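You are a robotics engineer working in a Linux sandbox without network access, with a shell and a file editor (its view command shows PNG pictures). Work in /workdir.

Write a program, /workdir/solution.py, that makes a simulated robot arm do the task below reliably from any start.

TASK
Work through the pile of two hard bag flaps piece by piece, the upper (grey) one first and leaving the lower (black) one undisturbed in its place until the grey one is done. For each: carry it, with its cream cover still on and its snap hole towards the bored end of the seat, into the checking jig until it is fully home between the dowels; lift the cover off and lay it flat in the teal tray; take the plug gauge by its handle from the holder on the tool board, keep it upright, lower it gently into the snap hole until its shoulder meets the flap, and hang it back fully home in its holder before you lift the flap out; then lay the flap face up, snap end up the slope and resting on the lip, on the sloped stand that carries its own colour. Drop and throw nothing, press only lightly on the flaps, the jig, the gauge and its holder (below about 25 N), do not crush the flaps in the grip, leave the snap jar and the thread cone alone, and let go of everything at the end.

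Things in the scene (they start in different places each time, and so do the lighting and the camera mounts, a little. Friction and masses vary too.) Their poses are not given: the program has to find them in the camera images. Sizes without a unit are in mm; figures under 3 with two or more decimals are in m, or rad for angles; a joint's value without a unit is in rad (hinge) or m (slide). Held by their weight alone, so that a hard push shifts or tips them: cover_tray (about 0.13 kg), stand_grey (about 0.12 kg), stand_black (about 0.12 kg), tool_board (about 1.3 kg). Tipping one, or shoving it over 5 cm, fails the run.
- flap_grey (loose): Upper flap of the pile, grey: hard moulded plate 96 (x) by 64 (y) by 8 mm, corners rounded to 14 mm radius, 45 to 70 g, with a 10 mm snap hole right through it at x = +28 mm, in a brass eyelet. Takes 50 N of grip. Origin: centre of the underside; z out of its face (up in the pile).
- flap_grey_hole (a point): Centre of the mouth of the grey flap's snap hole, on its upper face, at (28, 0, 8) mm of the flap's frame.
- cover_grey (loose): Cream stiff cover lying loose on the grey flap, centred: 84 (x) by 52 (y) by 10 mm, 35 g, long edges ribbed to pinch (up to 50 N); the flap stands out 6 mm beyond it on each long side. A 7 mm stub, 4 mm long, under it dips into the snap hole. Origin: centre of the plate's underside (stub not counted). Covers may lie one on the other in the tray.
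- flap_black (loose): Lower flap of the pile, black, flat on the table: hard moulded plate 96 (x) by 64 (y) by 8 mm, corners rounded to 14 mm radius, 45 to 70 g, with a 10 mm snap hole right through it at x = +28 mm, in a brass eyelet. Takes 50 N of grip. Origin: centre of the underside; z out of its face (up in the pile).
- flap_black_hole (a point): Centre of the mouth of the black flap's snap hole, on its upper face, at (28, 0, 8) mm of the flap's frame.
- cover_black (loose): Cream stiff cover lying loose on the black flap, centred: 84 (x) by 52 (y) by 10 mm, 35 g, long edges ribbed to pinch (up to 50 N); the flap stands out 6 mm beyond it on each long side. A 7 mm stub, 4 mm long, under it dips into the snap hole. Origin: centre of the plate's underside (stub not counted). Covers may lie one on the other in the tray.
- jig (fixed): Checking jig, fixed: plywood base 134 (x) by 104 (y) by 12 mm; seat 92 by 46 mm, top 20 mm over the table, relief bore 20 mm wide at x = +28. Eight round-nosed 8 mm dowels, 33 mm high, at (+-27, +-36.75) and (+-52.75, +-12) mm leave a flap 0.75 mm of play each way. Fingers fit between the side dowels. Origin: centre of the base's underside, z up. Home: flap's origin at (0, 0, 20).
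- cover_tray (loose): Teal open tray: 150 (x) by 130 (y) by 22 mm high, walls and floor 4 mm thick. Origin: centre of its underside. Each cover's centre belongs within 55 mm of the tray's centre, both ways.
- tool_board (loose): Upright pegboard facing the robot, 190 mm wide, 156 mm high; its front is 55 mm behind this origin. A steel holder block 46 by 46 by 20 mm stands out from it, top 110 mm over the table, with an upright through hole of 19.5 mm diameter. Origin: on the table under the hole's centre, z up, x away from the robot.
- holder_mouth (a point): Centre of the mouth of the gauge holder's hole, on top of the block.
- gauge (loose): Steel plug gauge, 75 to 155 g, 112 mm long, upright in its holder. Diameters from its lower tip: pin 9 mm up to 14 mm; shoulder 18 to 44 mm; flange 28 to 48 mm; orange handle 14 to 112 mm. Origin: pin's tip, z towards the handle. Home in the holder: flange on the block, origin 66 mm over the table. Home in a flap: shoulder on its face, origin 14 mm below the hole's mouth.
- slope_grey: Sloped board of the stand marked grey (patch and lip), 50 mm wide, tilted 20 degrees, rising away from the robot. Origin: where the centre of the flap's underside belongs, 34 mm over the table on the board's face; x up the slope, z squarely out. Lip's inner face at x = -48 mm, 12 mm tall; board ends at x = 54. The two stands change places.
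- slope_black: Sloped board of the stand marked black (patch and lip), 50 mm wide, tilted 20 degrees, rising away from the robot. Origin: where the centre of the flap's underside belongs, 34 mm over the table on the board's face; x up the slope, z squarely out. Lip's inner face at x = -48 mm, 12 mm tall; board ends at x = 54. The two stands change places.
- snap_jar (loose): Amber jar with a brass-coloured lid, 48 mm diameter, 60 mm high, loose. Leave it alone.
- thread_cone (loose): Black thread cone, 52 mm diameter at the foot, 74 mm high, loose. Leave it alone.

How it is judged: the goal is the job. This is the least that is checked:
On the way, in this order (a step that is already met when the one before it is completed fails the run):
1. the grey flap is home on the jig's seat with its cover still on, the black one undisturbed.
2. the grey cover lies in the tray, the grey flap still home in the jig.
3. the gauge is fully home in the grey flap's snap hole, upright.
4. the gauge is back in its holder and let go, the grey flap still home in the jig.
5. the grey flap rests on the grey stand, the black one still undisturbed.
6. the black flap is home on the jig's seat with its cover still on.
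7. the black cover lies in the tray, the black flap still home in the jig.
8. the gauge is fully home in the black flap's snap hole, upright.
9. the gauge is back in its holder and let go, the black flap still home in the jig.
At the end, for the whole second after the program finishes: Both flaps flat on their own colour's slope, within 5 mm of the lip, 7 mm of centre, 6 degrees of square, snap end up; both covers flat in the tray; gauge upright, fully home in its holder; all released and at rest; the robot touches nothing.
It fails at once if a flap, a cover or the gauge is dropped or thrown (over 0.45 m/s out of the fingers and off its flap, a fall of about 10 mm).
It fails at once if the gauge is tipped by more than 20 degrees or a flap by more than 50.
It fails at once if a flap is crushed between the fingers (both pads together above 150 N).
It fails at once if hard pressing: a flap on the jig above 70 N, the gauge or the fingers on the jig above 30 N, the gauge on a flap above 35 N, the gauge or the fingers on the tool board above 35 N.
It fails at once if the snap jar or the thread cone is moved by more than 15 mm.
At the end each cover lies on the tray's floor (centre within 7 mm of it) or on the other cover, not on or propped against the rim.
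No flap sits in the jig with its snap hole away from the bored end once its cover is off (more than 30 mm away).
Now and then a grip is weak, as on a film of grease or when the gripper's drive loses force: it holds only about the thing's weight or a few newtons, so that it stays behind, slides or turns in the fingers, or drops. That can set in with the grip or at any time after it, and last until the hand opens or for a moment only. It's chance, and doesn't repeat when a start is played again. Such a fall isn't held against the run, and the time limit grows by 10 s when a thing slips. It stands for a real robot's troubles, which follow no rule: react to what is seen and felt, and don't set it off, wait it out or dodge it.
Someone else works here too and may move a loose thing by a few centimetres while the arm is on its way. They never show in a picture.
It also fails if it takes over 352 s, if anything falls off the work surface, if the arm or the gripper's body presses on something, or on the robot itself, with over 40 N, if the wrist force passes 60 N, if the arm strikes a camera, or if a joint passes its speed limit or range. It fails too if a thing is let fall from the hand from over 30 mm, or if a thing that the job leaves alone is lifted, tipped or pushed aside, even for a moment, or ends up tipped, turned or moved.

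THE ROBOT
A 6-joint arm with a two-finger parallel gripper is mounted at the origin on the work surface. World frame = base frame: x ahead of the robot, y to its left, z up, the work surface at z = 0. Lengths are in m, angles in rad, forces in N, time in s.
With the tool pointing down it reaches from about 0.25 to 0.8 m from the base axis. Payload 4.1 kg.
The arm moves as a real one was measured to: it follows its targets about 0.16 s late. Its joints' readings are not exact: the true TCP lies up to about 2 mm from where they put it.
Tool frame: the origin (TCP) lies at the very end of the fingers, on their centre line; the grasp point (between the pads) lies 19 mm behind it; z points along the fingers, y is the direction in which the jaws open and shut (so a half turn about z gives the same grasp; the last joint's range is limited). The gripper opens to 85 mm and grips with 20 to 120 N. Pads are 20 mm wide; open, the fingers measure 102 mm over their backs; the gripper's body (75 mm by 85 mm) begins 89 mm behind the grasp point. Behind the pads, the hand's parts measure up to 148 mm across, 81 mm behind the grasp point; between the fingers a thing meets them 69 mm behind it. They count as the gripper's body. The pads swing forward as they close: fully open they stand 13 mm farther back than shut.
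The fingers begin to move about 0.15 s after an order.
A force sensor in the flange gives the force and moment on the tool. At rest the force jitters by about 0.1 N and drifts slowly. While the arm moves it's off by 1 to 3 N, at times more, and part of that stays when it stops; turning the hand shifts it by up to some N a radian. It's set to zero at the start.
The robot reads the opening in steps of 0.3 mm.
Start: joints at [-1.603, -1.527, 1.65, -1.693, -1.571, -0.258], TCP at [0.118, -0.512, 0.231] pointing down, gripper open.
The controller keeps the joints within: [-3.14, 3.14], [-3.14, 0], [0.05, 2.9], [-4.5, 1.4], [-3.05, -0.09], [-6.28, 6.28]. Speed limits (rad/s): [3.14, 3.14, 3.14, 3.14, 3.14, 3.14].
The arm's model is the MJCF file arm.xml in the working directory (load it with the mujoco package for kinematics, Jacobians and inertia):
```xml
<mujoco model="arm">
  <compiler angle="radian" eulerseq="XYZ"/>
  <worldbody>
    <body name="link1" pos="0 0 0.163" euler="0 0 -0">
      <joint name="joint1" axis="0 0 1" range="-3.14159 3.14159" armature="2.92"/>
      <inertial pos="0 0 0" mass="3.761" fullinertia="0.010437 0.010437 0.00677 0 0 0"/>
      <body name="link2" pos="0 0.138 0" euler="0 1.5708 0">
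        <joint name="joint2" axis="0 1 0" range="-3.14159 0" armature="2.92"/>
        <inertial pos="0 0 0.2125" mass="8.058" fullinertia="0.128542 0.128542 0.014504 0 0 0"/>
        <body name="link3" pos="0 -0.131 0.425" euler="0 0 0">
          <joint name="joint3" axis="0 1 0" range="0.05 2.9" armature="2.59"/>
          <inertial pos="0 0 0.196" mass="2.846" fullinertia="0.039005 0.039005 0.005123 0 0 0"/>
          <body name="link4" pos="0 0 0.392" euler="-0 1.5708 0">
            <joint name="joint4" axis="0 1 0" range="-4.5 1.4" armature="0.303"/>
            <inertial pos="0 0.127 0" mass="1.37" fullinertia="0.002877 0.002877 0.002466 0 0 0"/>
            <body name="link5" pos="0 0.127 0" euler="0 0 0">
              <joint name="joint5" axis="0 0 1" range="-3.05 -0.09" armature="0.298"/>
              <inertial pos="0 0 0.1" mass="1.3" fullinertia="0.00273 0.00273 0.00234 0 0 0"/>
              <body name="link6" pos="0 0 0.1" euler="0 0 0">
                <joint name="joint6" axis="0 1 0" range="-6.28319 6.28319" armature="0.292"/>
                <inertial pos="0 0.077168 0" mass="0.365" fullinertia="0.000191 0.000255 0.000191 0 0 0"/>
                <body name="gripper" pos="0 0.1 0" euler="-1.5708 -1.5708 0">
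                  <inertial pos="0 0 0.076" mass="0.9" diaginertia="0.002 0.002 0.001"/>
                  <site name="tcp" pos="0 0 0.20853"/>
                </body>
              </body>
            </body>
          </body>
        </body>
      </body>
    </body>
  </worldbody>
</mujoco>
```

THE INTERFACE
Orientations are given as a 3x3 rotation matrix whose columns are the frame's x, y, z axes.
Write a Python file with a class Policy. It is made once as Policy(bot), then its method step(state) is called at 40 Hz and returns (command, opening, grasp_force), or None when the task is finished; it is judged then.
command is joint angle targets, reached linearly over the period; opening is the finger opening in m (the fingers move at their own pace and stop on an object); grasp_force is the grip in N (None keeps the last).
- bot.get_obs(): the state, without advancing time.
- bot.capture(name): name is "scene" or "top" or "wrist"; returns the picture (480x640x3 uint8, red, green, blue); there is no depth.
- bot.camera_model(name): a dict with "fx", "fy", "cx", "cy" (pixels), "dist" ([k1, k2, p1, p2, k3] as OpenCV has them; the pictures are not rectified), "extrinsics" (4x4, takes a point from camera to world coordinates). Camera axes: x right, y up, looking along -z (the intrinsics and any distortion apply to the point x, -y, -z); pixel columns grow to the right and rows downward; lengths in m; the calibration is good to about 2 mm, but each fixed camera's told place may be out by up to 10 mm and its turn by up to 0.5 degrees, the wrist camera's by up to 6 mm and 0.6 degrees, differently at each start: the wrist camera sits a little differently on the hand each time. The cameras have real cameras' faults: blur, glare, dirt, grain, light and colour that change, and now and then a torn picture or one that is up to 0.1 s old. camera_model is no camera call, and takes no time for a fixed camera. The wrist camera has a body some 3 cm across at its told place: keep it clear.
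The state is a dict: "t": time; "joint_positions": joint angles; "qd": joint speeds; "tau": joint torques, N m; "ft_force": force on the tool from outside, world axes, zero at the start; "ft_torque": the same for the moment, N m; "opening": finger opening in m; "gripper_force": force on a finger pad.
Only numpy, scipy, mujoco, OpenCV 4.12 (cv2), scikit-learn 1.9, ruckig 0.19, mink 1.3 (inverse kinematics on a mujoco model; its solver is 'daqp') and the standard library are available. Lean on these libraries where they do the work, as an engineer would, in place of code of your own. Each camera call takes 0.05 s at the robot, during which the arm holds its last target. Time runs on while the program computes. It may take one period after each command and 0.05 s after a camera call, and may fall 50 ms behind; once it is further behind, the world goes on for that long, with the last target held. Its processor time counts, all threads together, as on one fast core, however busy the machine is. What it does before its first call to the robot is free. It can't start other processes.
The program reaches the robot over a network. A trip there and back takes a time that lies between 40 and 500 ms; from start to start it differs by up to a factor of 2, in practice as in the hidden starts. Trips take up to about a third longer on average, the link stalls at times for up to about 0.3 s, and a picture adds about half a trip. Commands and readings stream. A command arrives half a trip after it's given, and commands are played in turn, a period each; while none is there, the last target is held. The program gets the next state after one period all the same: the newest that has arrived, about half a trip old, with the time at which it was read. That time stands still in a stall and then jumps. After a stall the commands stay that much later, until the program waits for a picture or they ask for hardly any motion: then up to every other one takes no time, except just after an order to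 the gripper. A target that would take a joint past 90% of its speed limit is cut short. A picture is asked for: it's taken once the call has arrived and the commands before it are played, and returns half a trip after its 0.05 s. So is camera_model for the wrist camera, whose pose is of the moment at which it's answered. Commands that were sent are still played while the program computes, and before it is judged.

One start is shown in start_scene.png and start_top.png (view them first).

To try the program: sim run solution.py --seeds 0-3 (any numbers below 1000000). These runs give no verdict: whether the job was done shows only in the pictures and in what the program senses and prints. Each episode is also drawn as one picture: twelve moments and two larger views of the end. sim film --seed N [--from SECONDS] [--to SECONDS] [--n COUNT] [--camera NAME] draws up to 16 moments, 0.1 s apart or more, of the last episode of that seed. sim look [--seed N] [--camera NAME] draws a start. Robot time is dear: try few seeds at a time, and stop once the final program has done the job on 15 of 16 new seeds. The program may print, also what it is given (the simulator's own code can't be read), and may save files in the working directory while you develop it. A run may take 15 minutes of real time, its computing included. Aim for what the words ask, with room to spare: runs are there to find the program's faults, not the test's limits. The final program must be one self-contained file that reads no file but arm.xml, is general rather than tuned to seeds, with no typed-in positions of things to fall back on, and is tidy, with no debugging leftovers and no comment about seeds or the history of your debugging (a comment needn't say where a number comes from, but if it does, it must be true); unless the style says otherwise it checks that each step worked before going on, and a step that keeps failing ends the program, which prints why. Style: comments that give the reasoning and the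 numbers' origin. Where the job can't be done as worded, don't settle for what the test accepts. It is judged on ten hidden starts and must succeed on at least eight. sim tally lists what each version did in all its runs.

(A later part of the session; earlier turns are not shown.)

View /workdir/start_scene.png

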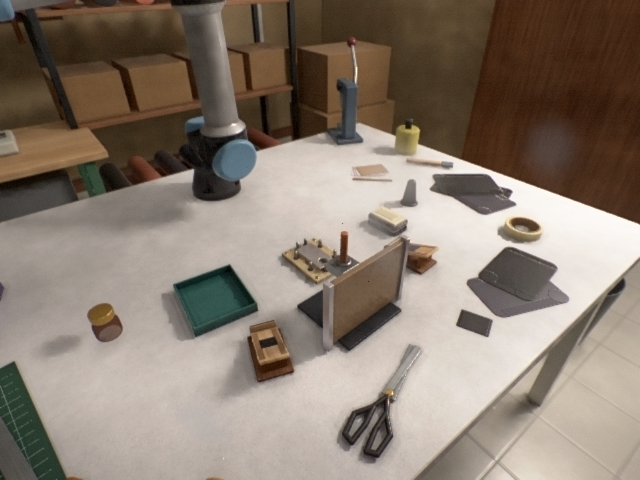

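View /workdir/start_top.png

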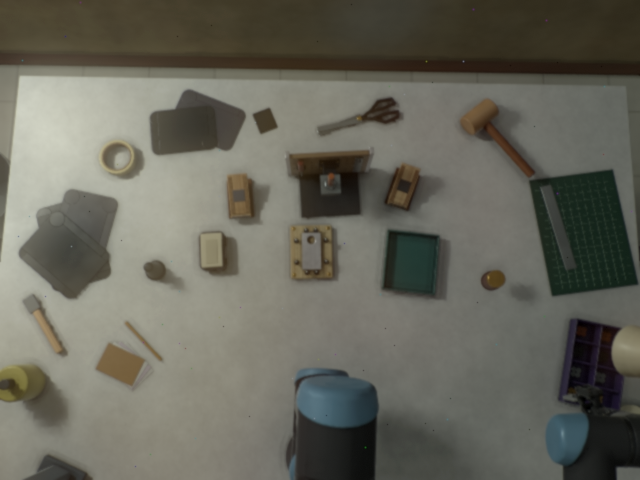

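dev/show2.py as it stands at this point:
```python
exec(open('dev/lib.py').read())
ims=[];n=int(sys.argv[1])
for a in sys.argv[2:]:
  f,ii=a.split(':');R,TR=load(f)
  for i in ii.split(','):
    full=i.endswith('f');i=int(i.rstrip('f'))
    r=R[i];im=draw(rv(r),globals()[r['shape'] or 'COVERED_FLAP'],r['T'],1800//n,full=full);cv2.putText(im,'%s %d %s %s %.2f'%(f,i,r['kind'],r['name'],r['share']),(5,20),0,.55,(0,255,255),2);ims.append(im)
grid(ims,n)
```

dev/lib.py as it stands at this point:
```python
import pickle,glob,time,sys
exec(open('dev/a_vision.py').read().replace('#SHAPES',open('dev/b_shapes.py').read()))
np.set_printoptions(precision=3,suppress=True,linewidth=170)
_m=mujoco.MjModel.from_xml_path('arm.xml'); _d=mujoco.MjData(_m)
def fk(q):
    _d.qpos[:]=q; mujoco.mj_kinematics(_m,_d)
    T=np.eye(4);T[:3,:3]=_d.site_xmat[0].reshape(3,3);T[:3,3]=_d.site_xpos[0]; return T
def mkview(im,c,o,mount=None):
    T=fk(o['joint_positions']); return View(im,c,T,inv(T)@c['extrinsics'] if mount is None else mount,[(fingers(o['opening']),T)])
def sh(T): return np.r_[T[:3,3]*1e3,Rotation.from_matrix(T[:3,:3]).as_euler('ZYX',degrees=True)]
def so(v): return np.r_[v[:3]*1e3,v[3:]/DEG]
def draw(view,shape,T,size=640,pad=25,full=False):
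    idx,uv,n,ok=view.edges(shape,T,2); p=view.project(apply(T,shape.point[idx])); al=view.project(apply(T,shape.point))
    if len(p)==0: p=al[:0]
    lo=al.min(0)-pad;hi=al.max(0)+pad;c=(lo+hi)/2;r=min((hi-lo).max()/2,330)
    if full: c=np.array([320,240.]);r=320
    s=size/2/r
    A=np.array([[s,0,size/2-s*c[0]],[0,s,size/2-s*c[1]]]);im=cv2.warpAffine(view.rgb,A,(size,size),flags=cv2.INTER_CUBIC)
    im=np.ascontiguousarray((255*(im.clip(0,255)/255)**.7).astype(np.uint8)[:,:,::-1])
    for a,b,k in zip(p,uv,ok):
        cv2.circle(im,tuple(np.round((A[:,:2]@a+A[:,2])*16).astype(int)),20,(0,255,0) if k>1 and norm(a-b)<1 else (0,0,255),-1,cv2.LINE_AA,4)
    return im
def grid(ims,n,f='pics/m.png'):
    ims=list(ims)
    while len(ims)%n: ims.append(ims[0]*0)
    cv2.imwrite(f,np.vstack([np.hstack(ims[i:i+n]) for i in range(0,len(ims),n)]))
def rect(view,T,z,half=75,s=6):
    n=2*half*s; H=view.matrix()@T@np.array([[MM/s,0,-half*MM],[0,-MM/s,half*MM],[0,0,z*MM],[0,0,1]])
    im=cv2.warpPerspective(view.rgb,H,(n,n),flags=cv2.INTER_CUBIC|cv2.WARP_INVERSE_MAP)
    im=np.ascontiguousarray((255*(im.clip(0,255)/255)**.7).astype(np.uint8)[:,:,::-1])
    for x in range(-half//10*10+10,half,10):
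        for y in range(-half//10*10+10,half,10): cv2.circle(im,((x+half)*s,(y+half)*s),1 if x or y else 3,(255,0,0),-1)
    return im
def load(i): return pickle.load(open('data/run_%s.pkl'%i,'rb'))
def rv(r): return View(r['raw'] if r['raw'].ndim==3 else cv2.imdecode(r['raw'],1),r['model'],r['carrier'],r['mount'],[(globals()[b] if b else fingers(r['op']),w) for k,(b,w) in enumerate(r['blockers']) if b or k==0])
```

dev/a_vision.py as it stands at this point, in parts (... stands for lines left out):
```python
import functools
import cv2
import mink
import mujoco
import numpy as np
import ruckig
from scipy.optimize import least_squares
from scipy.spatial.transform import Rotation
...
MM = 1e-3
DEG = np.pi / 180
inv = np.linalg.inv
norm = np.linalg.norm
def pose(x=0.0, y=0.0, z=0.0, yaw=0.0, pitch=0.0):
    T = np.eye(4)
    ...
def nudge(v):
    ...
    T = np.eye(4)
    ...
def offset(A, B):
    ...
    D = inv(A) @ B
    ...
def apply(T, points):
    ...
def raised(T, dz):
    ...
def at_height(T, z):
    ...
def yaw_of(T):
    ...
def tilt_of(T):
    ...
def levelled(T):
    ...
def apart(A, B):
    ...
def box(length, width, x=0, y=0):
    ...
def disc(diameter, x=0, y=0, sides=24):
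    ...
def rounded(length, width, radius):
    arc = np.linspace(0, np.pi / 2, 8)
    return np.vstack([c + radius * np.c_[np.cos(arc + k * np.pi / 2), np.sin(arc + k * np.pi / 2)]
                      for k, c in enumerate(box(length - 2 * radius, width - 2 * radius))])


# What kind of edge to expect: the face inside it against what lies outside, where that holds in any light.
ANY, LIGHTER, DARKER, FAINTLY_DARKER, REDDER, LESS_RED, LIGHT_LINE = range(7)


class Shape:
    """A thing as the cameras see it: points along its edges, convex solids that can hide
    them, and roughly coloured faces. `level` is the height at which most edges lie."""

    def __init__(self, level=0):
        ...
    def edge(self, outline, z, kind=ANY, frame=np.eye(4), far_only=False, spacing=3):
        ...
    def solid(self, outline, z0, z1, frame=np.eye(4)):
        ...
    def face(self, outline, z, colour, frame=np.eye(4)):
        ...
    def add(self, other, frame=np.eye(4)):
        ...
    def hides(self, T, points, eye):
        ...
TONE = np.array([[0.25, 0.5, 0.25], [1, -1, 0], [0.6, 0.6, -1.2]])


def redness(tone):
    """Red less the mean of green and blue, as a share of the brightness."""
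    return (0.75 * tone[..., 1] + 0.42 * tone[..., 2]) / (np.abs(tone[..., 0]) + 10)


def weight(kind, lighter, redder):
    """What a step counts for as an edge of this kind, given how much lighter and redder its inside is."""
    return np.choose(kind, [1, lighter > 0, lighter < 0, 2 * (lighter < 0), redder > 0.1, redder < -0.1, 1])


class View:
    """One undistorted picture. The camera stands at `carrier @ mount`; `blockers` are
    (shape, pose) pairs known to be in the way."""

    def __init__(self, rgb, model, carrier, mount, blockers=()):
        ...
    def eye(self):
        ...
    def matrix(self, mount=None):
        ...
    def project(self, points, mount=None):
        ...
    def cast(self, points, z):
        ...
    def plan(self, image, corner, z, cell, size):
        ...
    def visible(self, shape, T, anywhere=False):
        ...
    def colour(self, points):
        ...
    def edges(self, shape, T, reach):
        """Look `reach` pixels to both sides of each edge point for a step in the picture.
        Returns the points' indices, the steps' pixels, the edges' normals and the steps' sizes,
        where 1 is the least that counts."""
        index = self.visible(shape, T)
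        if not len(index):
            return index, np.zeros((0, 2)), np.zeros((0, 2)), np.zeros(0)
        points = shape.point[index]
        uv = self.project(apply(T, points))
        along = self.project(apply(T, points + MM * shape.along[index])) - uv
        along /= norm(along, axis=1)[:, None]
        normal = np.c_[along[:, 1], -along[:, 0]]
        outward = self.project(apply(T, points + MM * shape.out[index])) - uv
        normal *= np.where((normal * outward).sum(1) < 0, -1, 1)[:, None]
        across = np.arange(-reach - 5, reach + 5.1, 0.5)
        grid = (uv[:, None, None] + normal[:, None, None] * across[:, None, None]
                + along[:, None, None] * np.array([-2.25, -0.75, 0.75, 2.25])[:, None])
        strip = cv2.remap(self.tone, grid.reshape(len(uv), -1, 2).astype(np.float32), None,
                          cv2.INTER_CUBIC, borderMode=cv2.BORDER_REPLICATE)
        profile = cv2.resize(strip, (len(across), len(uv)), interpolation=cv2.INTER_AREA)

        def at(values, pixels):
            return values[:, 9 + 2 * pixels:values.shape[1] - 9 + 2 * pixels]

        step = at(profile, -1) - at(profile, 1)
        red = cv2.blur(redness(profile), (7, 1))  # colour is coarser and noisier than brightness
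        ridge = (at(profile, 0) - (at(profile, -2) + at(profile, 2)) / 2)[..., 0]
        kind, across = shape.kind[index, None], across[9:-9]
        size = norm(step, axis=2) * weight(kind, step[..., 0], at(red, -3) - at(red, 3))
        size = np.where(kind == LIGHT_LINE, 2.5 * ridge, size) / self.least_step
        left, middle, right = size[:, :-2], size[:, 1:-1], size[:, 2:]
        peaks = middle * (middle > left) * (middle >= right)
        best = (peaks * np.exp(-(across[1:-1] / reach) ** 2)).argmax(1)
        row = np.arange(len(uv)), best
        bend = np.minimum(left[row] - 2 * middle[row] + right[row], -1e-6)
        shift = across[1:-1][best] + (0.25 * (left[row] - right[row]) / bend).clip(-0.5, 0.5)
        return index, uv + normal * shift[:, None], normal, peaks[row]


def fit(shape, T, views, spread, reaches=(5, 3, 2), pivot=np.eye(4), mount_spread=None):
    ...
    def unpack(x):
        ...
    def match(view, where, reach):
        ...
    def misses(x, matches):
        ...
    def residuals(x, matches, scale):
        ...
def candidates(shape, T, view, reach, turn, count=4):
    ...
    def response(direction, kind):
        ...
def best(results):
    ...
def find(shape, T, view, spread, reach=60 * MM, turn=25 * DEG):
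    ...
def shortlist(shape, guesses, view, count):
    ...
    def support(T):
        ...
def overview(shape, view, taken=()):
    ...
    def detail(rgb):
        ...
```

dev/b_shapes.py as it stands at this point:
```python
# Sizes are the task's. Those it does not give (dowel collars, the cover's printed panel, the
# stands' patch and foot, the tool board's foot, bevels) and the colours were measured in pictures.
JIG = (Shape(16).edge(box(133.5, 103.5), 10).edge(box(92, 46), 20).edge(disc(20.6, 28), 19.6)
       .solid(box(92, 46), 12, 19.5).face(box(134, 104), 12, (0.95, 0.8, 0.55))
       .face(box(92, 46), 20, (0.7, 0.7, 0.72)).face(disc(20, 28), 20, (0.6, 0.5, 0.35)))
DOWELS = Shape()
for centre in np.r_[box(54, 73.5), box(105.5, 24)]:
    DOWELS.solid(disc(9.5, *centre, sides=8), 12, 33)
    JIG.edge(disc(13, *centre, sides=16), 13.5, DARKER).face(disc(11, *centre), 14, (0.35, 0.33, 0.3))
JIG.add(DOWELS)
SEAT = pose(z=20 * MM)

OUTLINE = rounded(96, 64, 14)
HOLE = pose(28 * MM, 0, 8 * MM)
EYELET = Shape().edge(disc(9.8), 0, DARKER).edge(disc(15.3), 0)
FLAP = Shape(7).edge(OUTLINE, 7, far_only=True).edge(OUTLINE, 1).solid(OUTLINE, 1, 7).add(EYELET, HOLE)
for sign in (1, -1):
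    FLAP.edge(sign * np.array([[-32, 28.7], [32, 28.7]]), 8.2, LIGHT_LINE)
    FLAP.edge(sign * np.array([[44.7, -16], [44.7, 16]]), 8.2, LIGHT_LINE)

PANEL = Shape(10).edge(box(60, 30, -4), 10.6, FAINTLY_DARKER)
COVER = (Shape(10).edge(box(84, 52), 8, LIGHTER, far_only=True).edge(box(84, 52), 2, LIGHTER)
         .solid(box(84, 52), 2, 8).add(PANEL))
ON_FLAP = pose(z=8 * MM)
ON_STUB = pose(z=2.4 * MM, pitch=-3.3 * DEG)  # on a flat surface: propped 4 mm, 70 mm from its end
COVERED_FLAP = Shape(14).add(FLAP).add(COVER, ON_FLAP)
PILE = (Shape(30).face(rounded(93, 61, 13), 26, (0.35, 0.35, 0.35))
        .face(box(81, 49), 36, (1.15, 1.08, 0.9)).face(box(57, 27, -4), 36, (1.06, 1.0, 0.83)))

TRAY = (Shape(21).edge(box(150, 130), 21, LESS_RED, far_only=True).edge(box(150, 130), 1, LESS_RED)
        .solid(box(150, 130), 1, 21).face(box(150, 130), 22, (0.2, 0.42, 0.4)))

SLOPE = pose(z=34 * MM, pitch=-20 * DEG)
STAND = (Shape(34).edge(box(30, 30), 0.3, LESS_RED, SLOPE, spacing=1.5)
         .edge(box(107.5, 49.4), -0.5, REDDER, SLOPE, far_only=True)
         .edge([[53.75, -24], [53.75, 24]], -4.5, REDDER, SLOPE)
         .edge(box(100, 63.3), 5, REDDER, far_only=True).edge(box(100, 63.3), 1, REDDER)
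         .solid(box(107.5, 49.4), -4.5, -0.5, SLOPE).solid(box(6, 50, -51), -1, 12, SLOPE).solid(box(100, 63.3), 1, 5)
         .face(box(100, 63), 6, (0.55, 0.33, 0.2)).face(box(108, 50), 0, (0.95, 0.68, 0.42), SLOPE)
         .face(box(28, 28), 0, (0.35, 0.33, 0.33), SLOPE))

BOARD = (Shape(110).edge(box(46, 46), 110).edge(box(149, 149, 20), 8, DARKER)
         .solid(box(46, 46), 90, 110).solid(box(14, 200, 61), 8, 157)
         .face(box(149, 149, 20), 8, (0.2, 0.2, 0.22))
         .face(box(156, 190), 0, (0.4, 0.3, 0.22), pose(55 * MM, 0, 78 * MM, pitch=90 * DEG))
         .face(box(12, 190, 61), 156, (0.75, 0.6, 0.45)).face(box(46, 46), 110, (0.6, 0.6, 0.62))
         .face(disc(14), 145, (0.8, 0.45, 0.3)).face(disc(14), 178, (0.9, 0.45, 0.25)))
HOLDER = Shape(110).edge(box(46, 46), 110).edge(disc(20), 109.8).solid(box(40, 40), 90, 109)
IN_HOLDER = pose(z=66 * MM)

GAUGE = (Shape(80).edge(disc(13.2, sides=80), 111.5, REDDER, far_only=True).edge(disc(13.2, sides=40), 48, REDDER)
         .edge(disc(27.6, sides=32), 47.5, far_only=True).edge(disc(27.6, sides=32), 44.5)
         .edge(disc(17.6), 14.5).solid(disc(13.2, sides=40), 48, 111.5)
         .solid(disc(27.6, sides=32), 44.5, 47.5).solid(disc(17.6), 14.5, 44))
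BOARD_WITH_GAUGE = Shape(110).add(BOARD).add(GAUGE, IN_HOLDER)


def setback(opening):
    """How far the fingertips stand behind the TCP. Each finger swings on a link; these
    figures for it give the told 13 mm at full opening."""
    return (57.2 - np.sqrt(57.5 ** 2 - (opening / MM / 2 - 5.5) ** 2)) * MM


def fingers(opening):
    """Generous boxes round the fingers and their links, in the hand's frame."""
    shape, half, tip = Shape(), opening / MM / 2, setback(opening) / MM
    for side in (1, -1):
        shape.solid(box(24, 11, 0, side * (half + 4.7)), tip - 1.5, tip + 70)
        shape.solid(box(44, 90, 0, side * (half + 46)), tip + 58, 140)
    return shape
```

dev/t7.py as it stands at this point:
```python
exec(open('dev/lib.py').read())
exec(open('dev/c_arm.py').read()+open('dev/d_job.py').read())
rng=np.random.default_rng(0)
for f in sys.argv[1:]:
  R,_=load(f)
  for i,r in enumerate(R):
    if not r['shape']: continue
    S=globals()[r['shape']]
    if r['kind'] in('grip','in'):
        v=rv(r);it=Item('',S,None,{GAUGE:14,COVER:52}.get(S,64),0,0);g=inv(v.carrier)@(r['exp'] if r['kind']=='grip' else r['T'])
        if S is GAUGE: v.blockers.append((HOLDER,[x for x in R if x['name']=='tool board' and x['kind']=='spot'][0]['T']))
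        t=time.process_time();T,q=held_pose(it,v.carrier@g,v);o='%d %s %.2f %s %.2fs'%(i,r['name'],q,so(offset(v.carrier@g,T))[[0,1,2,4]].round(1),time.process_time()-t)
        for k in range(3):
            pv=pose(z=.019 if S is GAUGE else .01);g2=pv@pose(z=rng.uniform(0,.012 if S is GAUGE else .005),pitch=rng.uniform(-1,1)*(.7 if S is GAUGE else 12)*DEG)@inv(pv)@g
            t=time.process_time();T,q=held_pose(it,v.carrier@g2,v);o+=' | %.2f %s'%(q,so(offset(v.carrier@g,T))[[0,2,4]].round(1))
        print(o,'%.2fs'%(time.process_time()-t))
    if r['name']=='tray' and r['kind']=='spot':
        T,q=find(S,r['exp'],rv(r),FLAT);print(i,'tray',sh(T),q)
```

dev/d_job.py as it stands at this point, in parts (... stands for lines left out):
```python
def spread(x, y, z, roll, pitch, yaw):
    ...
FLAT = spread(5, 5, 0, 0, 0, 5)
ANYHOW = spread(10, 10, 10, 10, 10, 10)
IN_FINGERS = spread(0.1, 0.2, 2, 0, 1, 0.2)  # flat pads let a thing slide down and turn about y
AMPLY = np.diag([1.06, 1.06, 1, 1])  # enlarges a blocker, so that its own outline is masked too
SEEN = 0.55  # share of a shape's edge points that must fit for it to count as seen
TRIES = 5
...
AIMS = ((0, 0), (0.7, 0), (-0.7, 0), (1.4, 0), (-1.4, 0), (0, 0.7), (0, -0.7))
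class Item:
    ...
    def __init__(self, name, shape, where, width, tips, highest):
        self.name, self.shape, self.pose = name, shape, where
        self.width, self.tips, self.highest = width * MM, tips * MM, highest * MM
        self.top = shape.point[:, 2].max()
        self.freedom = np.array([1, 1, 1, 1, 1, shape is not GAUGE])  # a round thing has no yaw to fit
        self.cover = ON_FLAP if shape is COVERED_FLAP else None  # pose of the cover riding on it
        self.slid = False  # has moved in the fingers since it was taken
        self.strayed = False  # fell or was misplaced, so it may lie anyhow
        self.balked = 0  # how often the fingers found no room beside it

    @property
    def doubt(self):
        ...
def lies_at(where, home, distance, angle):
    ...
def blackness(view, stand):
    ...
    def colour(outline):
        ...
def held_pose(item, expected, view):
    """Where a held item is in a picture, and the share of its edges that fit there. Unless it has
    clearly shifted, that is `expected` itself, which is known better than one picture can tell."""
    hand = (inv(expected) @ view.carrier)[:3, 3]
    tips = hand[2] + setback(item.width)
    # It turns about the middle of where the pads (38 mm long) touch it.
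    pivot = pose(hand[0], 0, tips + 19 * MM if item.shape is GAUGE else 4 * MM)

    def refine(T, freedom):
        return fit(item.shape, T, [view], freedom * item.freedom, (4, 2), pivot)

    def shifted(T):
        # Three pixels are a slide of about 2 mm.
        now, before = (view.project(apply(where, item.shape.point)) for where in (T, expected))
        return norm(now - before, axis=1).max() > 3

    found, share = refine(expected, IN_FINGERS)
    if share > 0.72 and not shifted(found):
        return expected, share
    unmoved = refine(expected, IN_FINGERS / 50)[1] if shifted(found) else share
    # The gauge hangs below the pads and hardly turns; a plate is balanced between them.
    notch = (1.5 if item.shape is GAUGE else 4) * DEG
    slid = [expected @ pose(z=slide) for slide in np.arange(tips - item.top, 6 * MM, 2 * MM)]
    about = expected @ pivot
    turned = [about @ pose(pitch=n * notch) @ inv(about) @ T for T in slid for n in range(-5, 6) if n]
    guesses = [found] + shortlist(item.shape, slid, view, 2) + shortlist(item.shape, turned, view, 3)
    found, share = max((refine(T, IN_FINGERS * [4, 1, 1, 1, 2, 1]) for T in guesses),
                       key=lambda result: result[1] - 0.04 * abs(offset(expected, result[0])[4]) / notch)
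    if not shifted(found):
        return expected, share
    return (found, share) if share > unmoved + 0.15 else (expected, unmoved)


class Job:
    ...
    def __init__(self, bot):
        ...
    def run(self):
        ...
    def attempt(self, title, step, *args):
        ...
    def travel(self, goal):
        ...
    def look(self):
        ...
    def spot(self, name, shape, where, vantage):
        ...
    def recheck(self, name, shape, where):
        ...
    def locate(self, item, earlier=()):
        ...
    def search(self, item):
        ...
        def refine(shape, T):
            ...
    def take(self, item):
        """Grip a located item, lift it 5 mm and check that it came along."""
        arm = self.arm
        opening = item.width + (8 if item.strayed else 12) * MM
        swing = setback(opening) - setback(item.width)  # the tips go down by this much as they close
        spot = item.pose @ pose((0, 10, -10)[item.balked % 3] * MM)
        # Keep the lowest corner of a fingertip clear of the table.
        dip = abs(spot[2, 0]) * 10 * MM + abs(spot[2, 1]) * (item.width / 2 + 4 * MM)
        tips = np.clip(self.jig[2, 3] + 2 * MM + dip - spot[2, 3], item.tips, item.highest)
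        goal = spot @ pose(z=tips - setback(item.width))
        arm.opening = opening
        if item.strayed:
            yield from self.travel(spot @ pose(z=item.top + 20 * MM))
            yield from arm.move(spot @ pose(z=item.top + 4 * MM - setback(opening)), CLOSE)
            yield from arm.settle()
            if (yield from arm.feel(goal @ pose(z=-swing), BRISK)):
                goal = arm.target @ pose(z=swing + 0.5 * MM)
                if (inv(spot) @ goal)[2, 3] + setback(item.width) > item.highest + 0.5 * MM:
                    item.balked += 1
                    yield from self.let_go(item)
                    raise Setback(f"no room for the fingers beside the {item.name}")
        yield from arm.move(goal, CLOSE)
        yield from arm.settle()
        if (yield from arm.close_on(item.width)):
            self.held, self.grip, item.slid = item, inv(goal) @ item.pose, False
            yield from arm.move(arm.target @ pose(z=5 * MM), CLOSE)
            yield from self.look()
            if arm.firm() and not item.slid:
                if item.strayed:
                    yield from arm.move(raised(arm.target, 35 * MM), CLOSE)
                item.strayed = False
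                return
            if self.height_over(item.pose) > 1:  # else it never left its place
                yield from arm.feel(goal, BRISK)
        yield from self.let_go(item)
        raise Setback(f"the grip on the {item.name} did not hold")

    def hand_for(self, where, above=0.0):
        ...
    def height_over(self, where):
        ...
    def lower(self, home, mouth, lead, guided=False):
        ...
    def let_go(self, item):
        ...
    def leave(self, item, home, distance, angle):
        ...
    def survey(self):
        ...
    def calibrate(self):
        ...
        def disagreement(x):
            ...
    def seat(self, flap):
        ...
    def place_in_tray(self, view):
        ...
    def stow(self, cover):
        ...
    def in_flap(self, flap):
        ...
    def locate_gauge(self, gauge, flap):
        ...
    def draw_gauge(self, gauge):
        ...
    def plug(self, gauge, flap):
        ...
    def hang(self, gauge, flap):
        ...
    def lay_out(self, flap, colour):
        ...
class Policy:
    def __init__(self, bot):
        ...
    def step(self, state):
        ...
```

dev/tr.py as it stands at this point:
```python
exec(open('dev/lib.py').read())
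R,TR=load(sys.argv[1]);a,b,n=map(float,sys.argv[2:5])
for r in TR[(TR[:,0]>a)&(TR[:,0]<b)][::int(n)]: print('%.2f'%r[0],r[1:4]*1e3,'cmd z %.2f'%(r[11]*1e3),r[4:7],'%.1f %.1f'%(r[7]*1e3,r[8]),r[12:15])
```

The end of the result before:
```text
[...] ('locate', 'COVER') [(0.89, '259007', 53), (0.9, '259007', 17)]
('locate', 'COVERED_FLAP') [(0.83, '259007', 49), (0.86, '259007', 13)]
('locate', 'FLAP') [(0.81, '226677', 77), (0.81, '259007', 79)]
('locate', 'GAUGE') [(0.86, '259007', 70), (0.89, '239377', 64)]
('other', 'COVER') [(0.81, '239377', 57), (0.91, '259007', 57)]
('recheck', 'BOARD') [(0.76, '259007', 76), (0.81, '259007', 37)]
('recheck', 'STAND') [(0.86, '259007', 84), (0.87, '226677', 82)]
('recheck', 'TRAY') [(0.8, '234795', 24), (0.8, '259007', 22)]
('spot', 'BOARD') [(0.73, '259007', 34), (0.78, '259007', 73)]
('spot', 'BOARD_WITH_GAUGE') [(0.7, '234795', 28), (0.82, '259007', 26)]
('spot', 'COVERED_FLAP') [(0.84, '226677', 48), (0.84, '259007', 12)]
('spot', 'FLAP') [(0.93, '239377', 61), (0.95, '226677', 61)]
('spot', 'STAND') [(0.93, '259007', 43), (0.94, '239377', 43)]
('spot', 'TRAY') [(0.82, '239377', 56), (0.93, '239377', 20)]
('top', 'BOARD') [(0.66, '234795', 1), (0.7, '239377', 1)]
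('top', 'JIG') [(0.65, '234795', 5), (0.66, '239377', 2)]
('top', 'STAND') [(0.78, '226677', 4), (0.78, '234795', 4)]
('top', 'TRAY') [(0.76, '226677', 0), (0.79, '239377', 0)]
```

```bash
cd /workdir; grep -A95 "^seed 9:" logs/e.txt | grep gauge; grep -B2 -A6 -E "105.3 s|174.2 s" logs/e.txt; python dev/show2.py 4 234795:28,29,30,35,36,41,42,47 259007:42,48,66,67
```

View /workdir/pics/m.png

```text
        29  70.2 locate gauge 0.91 [633.22  25.57  65.73   6.57] [-0.23 -0.33  0.    0.    0.    0.  ]
        30  73.7 grip gauge 0.65 [639.81  26.35  73.67   6.57] [ 6.56 -0.06  2.96  0.   -4.53  0.  ]
     74.0 s  the gauge has shifted in the fingers
     78.6 s  gauge the grey flap: the grip on the gauge did not hold
        34  85.2 locate gauge 0.92 [633.22  25.62  65.73   6.69] [-0.23 -0.26  0.    0.    0.   -0.  ]
        35  88.7 grip gauge 0.52 [634.32  25.54  67.41   6.69] [ 0.94 -0.25 -3.37 -0.   -0.63 -0.  ]
        36  89.5 grip gauge 0.62 [640.06  26.4   73.53   6.69] [ 6.73 -0.07  2.75  0.   -4.79  0.  ]
     89.8 s  the gauge has shifted in the fingers
     92.9 s  gauge the grey flap: the grip on the gauge did not hold
        40  99.5 locate gauge 0.92 [633.14  25.68  65.73   6.7 ] [-0.28 -0.21  0.    0.    0.    0.  ]
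        41 102.9 grip gauge 0.64 [636.78  26.05  74.78   6.7 ] [ 3.64 -0.14  4.13  0.   -2.56  0.  ]
    103.2 s  the gauge has shifted in the fingers
    109.7 s  gauge the grey flap: the grip on the gauge did not hold
        45 116.2 locate gauge 0.91 [633.07  25.79  65.73   6.69] [-0.31 -0.16  0.    0.    0.    0.  ]
        46 119.6 grip gauge 0.64 [636.59  26.17  74.66   6.69] [ 3.52 -0.13  4.01 -0.   -2.49 -0.  ]
    119.9 s  the gauge has shifted in the fingers
    126.2 s  gauge the grey flap: the grip on the gauge did not hold
        50 132.9 locate gauge 0.92 [633.04  25.88  65.73   6.69] [-0.31 -0.14  0.    0.    0.   -0.  ]
        51 136.4 grip gauge 0.62 [633.93  26.1   37.84   6.69] [  0.93   0.01 -32.79   0.    -0.67   0.  ]
    136.7 s  the gauge has shifted in the fingers
    139.2 s  gauge the grey flap: the grip on the gauge did not hold
    Stopped: could not gauge the grey flap in 5 tries
        41 101.1 grip grey flap 0.88 [477.44  20.89  24.7  -10.18] [ 0.  0. -0.  0. -0. -0.]
        42 105.1 grip grey flap 0.85 [588.42 292.83  80.45   6.88] [-0.1  -0.   -3.89 -0.    1.23 -0.12]
    105.3 s  the grey flap has shifted in the fingers
        43 105.1 spot grey stand 0.93 [631.15 213.16  -0.26   3.01] [-2.43  0.7   0.    0.    0.   -3.99]
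          blackness 0.22183906
        44 107.8 grip grey flap 0.83 [583.31 210.64  48.17   3.01] [ 0.  0.  0.  0. -0.  0.]
        45 107.8 recheck grey stand 0.87 [631.21 213.34  -0.26   3.04] [0.07 0.18 0.   0.   0.   0.03]
        46 109.4 grip grey flap 0.89 [626.39 212.91  55.34   3.01] [ 0.  0.  0.  0. -0. -0.]
          touch False [ 0.1   0.01 -2.9   0.   -0.01  0.  ]
--
        66 171.5 grip gauge 0.87 [635.47  -8.36 115.63   0.43] [ 0.  0.  0.  0. -0.  0.]
        67 174.0 grip gauge 0.92 [505.88  16.06  60.59   0.43] [ 0.68 -0.01 -3.08  0.   -0.38 -0.  ]
    174.2 s  the gauge has shifted in the fingers
        68 184.8 grip gauge 0.82 [505.19  16.07  20.67   0.43] [ 0. -0.  0.  0.  0. -0.]
          touch True [-0.01  0.01 -0.05  0.    0.   -0.  ]
        69 189.3 grip gauge 0.87 [505.22  16.05  13.69   0.43] [ 0.  0.  0. -0. -0.  0.]
    191.1 s  gauge the black flap: done
        70 192.2 locate gauge 0.86 [504.88  16.01  13.74   0.43] [-0.38 -0.04  0.    0.    0.   -0.  ]
        71 195.4 grip gauge 0.85 [504.8   16.03  18.67   0.43] [ 0.  0. -0. -0.  0.  0.]
```

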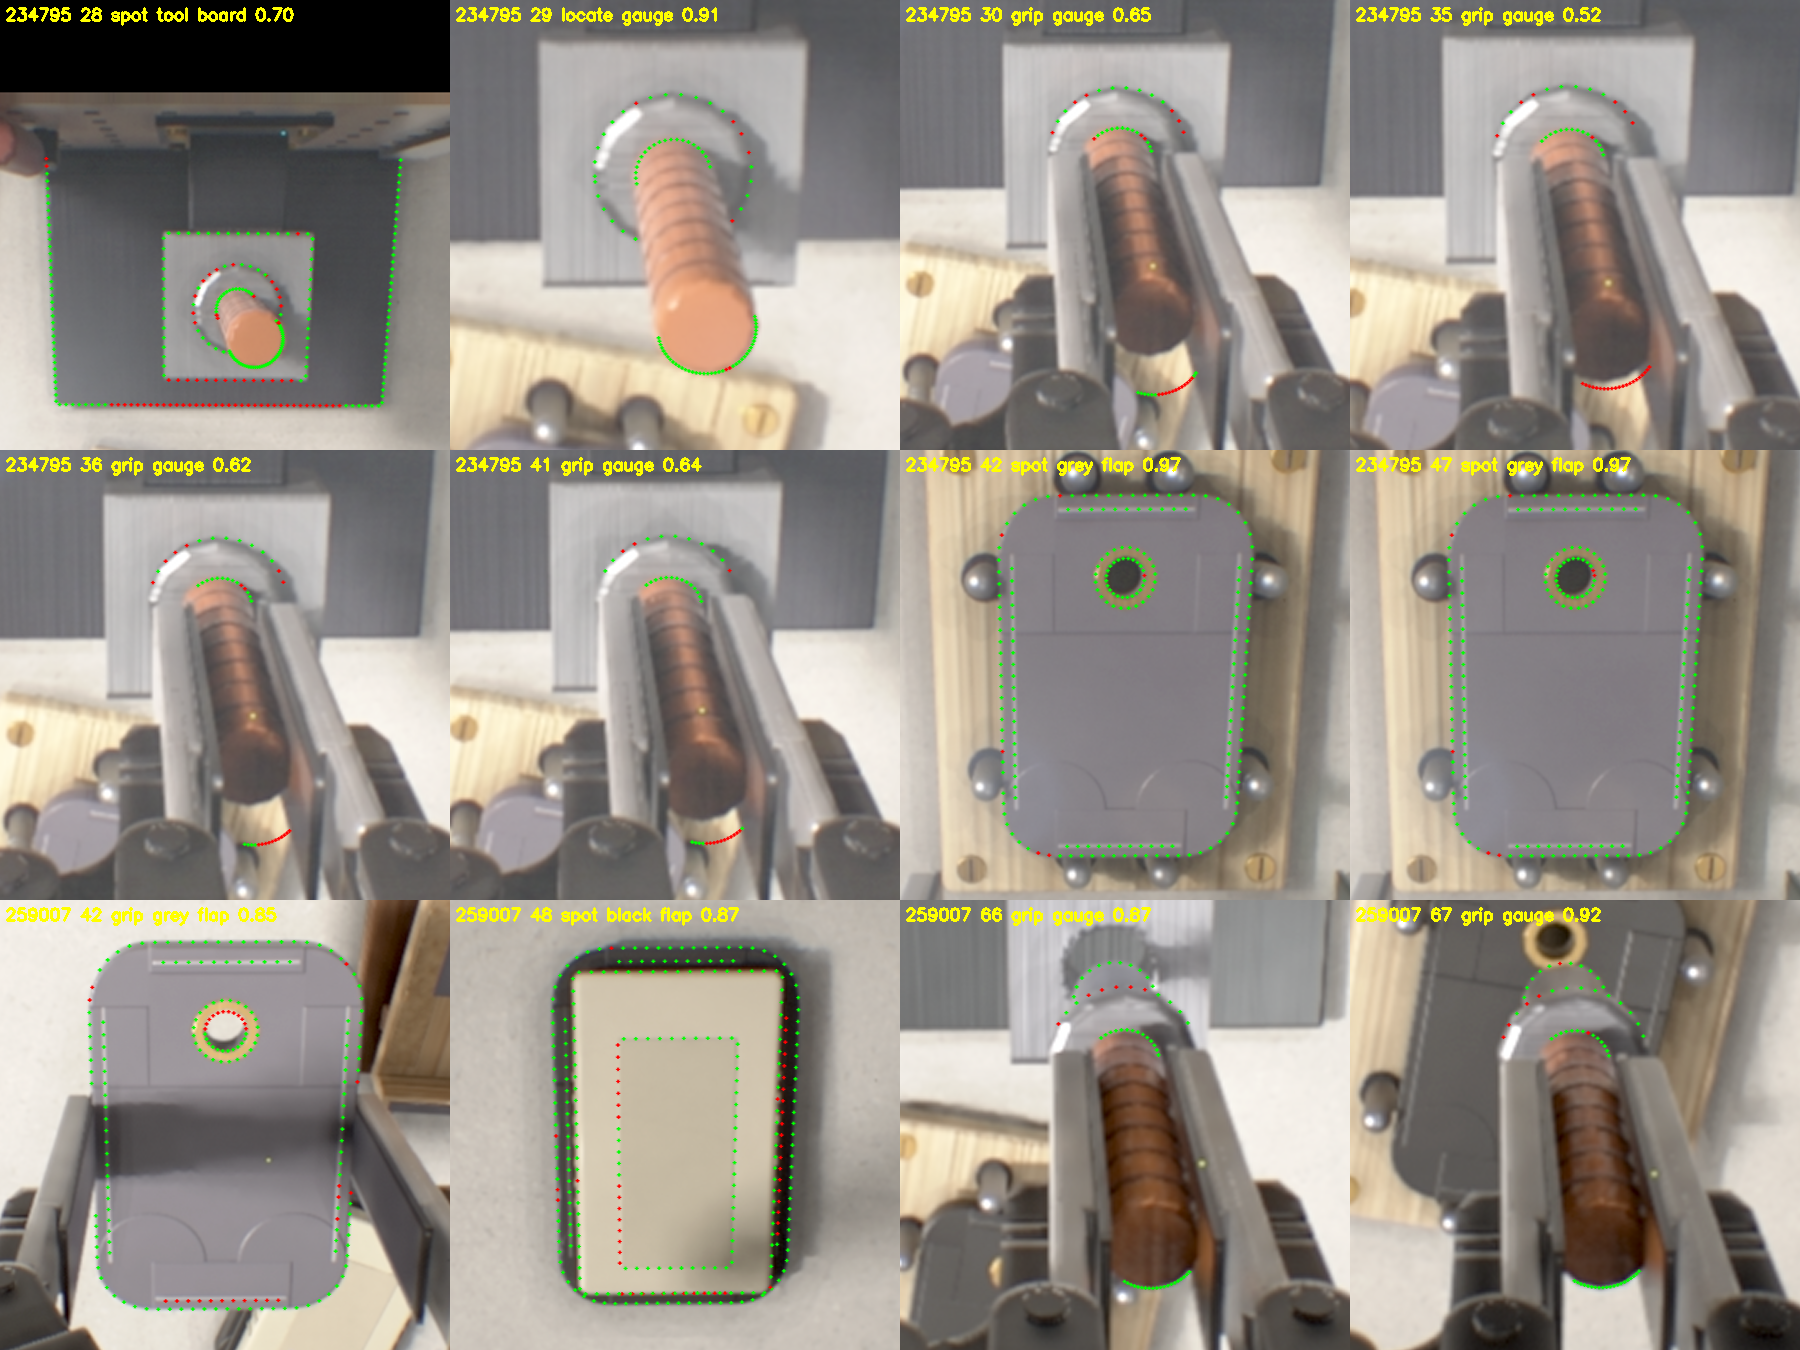

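```bash
cd /workdir; python - <<'E'
exec(open('dev/ed.py').read())
sub('a_vision.py',"LESS_RED, LIGHT_LINE = range(7)","LESS_RED, REDDER_OR_SHADED, LIGHT_LINE = range(8)",
'''def weight(kind, lighter, redder):
    """What a step counts for as an edge of this kind, given how much lighter and redder its inside is."""
    return np.choose(kind, [1, lighter > 0, lighter < 0, 2 * (lighter < 0), redder > 0.1, redder < -0.1, 1])
''','''def weight(kind, lighter, redder, shaded=False):
    """What a step counts for as an edge of this kind, given how much lighter and redder its
    inside is, and whether that is far darker over several pixels."""
    return np.choose(kind, [1, lighter > 0, lighter < 0, 2 * (lighter < 0), redder > 0.1, redder < -0.1,
                            (redder > 0.1) | shaded, 1])
''',
"""        red = cv2.blur(redness(profile), (7, 1))  # colour is coarser and noisier than brightness
""","""        broad = cv2.blur(profile, (7, 1))  # colour is coarser and noisier than brightness
        inside, outside = at(broad, -3), at(broad, 3)
""","at(red, -3) - at(red, 3))","redness(inside) - redness(outside),\n                                           inside[..., 0] < 0.7 * outside[..., 0])")
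sub('b_shapes.py',"111.5, REDDER,","111.5, REDDER_OR_SHADED,")
s=open('dev/d_job.py').read()
a=s.index('    guesses = [found] + shortlist');b=s.index('class Job')
s=s[:a]+'''    results = [refine(T, IN_FINGERS * [0.5, 1, 1, 1, 0, 1]) for T in shortlist(item.shape, slid, view, 3)]
    for T in [found] + shortlist(item.shape, turned, view, 3):
        T, share = refine(T, IN_FINGERS * [4, 1, 1, 1, 2, 1])
        results.append((T, share - 0.04 - 0.03 * abs(offset(expected, T)[4]) / notch))  # a turn has to earn its place
    found, share = best(results)
    if not shifted(found):
        return expected, max(share, unmoved)
    return (found, share) if share > max(unmoved, 0.5) + 0.13 else (expected, unmoved)


'''+s[b:]
open('dev/d_job.py','w').write(s)
sub('d_job.py',"            if arm.firm() and not item.slid:\n","""            # A picture that shows nothing either way is worth one fresh grip, but not more.
            unclear = item.slid and self.grip is grip
            item.unclear += unclear
            if arm.firm() and (not item.slid or unclear and item.unclear > 1):
""","            self.held, self.grip, item.slid = item, inv(goal) @ item.pose, False\n","            grip = inv(goal) @ item.pose\n            self.held, self.grip, item.slid = item, grip, False\n",
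"no room beside it\n\n    @prop","no room beside it\n        self.unclear = 0  # how often it could not be made out just after being taken\n\n    @prop",
"# has moved in the fingers since it was taken","# has moved in the fingers since it was taken, or may have")
E
cat > dev/t10.py <<'E'
exec(open('dev/lib.py').read())
exec(open('dev/c_arm.py').read()+open('dev/d_job.py').read())
rng=np.random.default_rng(0)
for f in sys.argv[1:]:
  R,_=load(f);Q={};E={}
  for i,r in enumerate(R):
    if r['kind']!='grip' or not r['shape']: continue
    S=globals()[r['shape']];v=rv(r);it=Item('',S,None,{GAUGE:14,COVER:52}.get(S,64),0,0)
    T,q=held_pose(it,r['exp'],v);Q.setdefault(r['shape'],[]).append(q)
    if T is not r['exp'] or not np.allclose(r['T'],r['exp']): print('  ',f,i,r['name'],round(q,2),so(offset(r['exp'],T))[[0,2,4]],'was',so(offset(r['exp'],r['T']))[[0,2,4]])
    elif i%2:
        T2,q=held_pose(it,T@pose(z=rng.uniform(.003,.006)),v);E.setdefault(r['shape'],[]).append(abs(so(offset(T,T2))[[0,2,4]]))
  print(f,{k:round(float(min(v)),2) for k,v in Q.items()},{k:np.max(v,0).round(1).tolist() for k,v in E.items()})
E
export OPENBLAS_NUM_THREADS=1; python dev/t10.py 234795 259007 > logs/1 & python dev/t10.py 226677 239377 > logs/2 & python dev/t10.py 257248 231850 > logs/3 & python dev/t10.py 215611 253761 > logs/4; wait; cat logs/[1-4]
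```

```text
   234795 30 gauge 0.75 [-0.005 -4.776  0.   ] was [ 6.556  2.962 -4.531]
   234795 35 gauge 0.77 [-0.007 -4.726 -0.   ] was [ 0.936 -3.374 -0.629]
   234795 36 gauge 0.76 [-0.005 -4.75   0.   ] was [ 6.734  2.746 -4.789]
   234795 41 gauge 0.83 [0. 0. 0.] was [ 3.639  4.13  -2.564]
   234795 46 gauge 0.85 [-0.  0.  0.] was [ 3.522  4.015 -2.488]
   234795 51 gauge 0.79 [0. 0. 0.] was [  0.927 -32.793  -0.674]
234795 {'COVERED_FLAP': 0.78, 'COVER': 0.83, 'GAUGE': 0.75} {'COVERED_FLAP': [0.0, 0.5, 0.0], 'COVER': [0.1, 0.6, 1.1]}
   259007 42 grey flap 0.8 [ 0.06  -4.262 -0.   ] was [-0.096 -3.889  1.232]
   259007 67 gauge 0.87 [ 0.012 -3.059 -0.   ] was [ 0.683 -3.078 -0.384]
259007 {'COVERED_FLAP': 0.76, 'COVER': 0.75, 'GAUGE': 0.8, 'FLAP': 0.8} {'COVERED_FLAP': [0.1, 0.6, 0.0], 'COVER': [0.0, 0.4, 0.0], 'GAUGE': [0.0, 0.5, 0.0], 'FLAP': [0.5, 1.1, 1.2]}
226677 {'COVERED_FLAP': 0.77, 'COVER': 0.69, 'GAUGE': 0.73, 'FLAP': 0.76} {'COVERED_FLAP': [0.1, 0.7, 0.0], 'COVER': [0.1, 1.6, 1.3], 'GAUGE': [0.0, 3.0, 0.0], 'FLAP': [0.1, 0.8, 0.0]}
239377 {'COVERED_FLAP': 0.8, 'COVER': 0.74, 'GAUGE': 0.7, 'FLAP': 0.74} {'COVERED_FLAP': [0.0, 0.8, 0.0], 'COVER': [0.3, 1.3, 1.3], 'GAUGE': [0.7, 5.1, 0.4], 'FLAP': [0.1, 0.9, 0.0]}
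   257248 31 gauge 0.69 [ 0.  0. -0.] was [-5.729  2.749  3.897]
   257248 37 gauge 0.73 [0. 0. 0.] was [ 4.243 -1.484 -2.949]
   257248 45 gauge 0.82 [-0.003 -5.323 -0.   ] was [ 0.024 -5.535 -0.117]
257248 {'COVERED_FLAP': 0.68, 'COVER': 0.68, 'GAUGE': 0.54, 'FLAP': 0.75} {'COVERED_FLAP': [0.0, 0.4, 0.0], 'COVER': [0.2, 0.8, 1.2], 'GAUGE': [5.2, 2.2, 3.6], 'FLAP': [0.2, 0.8, 1.1]}
   231850 18 grey cover 0.96 [ 0.031 -5.019  0.   ] was [-0.113 -5.449  0.817]
   231850 44 grey flap 0.89 [-0.091 -5.183  0.82 ] was [-0.112 -5.254  0.835]
231850 {'COVERED_FLAP': 0.77, 'COVER': 0.79, 'GAUGE': 0.67, 'FLAP': 0.79} {'COVERED_FLAP': [0.0, 0.5, 0.0], 'COVER': [0.2, 1.2, 1.3], 'GAUGE': [0.6, 0.3, 0.4], 'FLAP': [0.1, 0.7, 0.0]}
215611 {'COVERED_FLAP': 0.74, 'COVER': 0.74, 'GAUGE': 0.79, 'FLAP': 0.78} {'COVERED_FLAP': [0.1, 0.3, 0.0], 'COVER': [0.1, 1.5, 0.0], 'GAUGE': [0.0, 0.3, 0.0], 'FLAP': [0.1, 0.9, 0.0]}
253761 {'COVERED_FLAP': 0.69, 'COVER': 0.71, 'GAUGE': 0.77, 'FLAP': 0.79} {'COVERED_FLAP': [0.1, 0.2, 0.0], 'COVER': [0.2, 0.6, 1.5], 'GAUGE': [0.0, 0.2, 0.0], 'FLAP': [0.2, 0.7, 1.2]}
```

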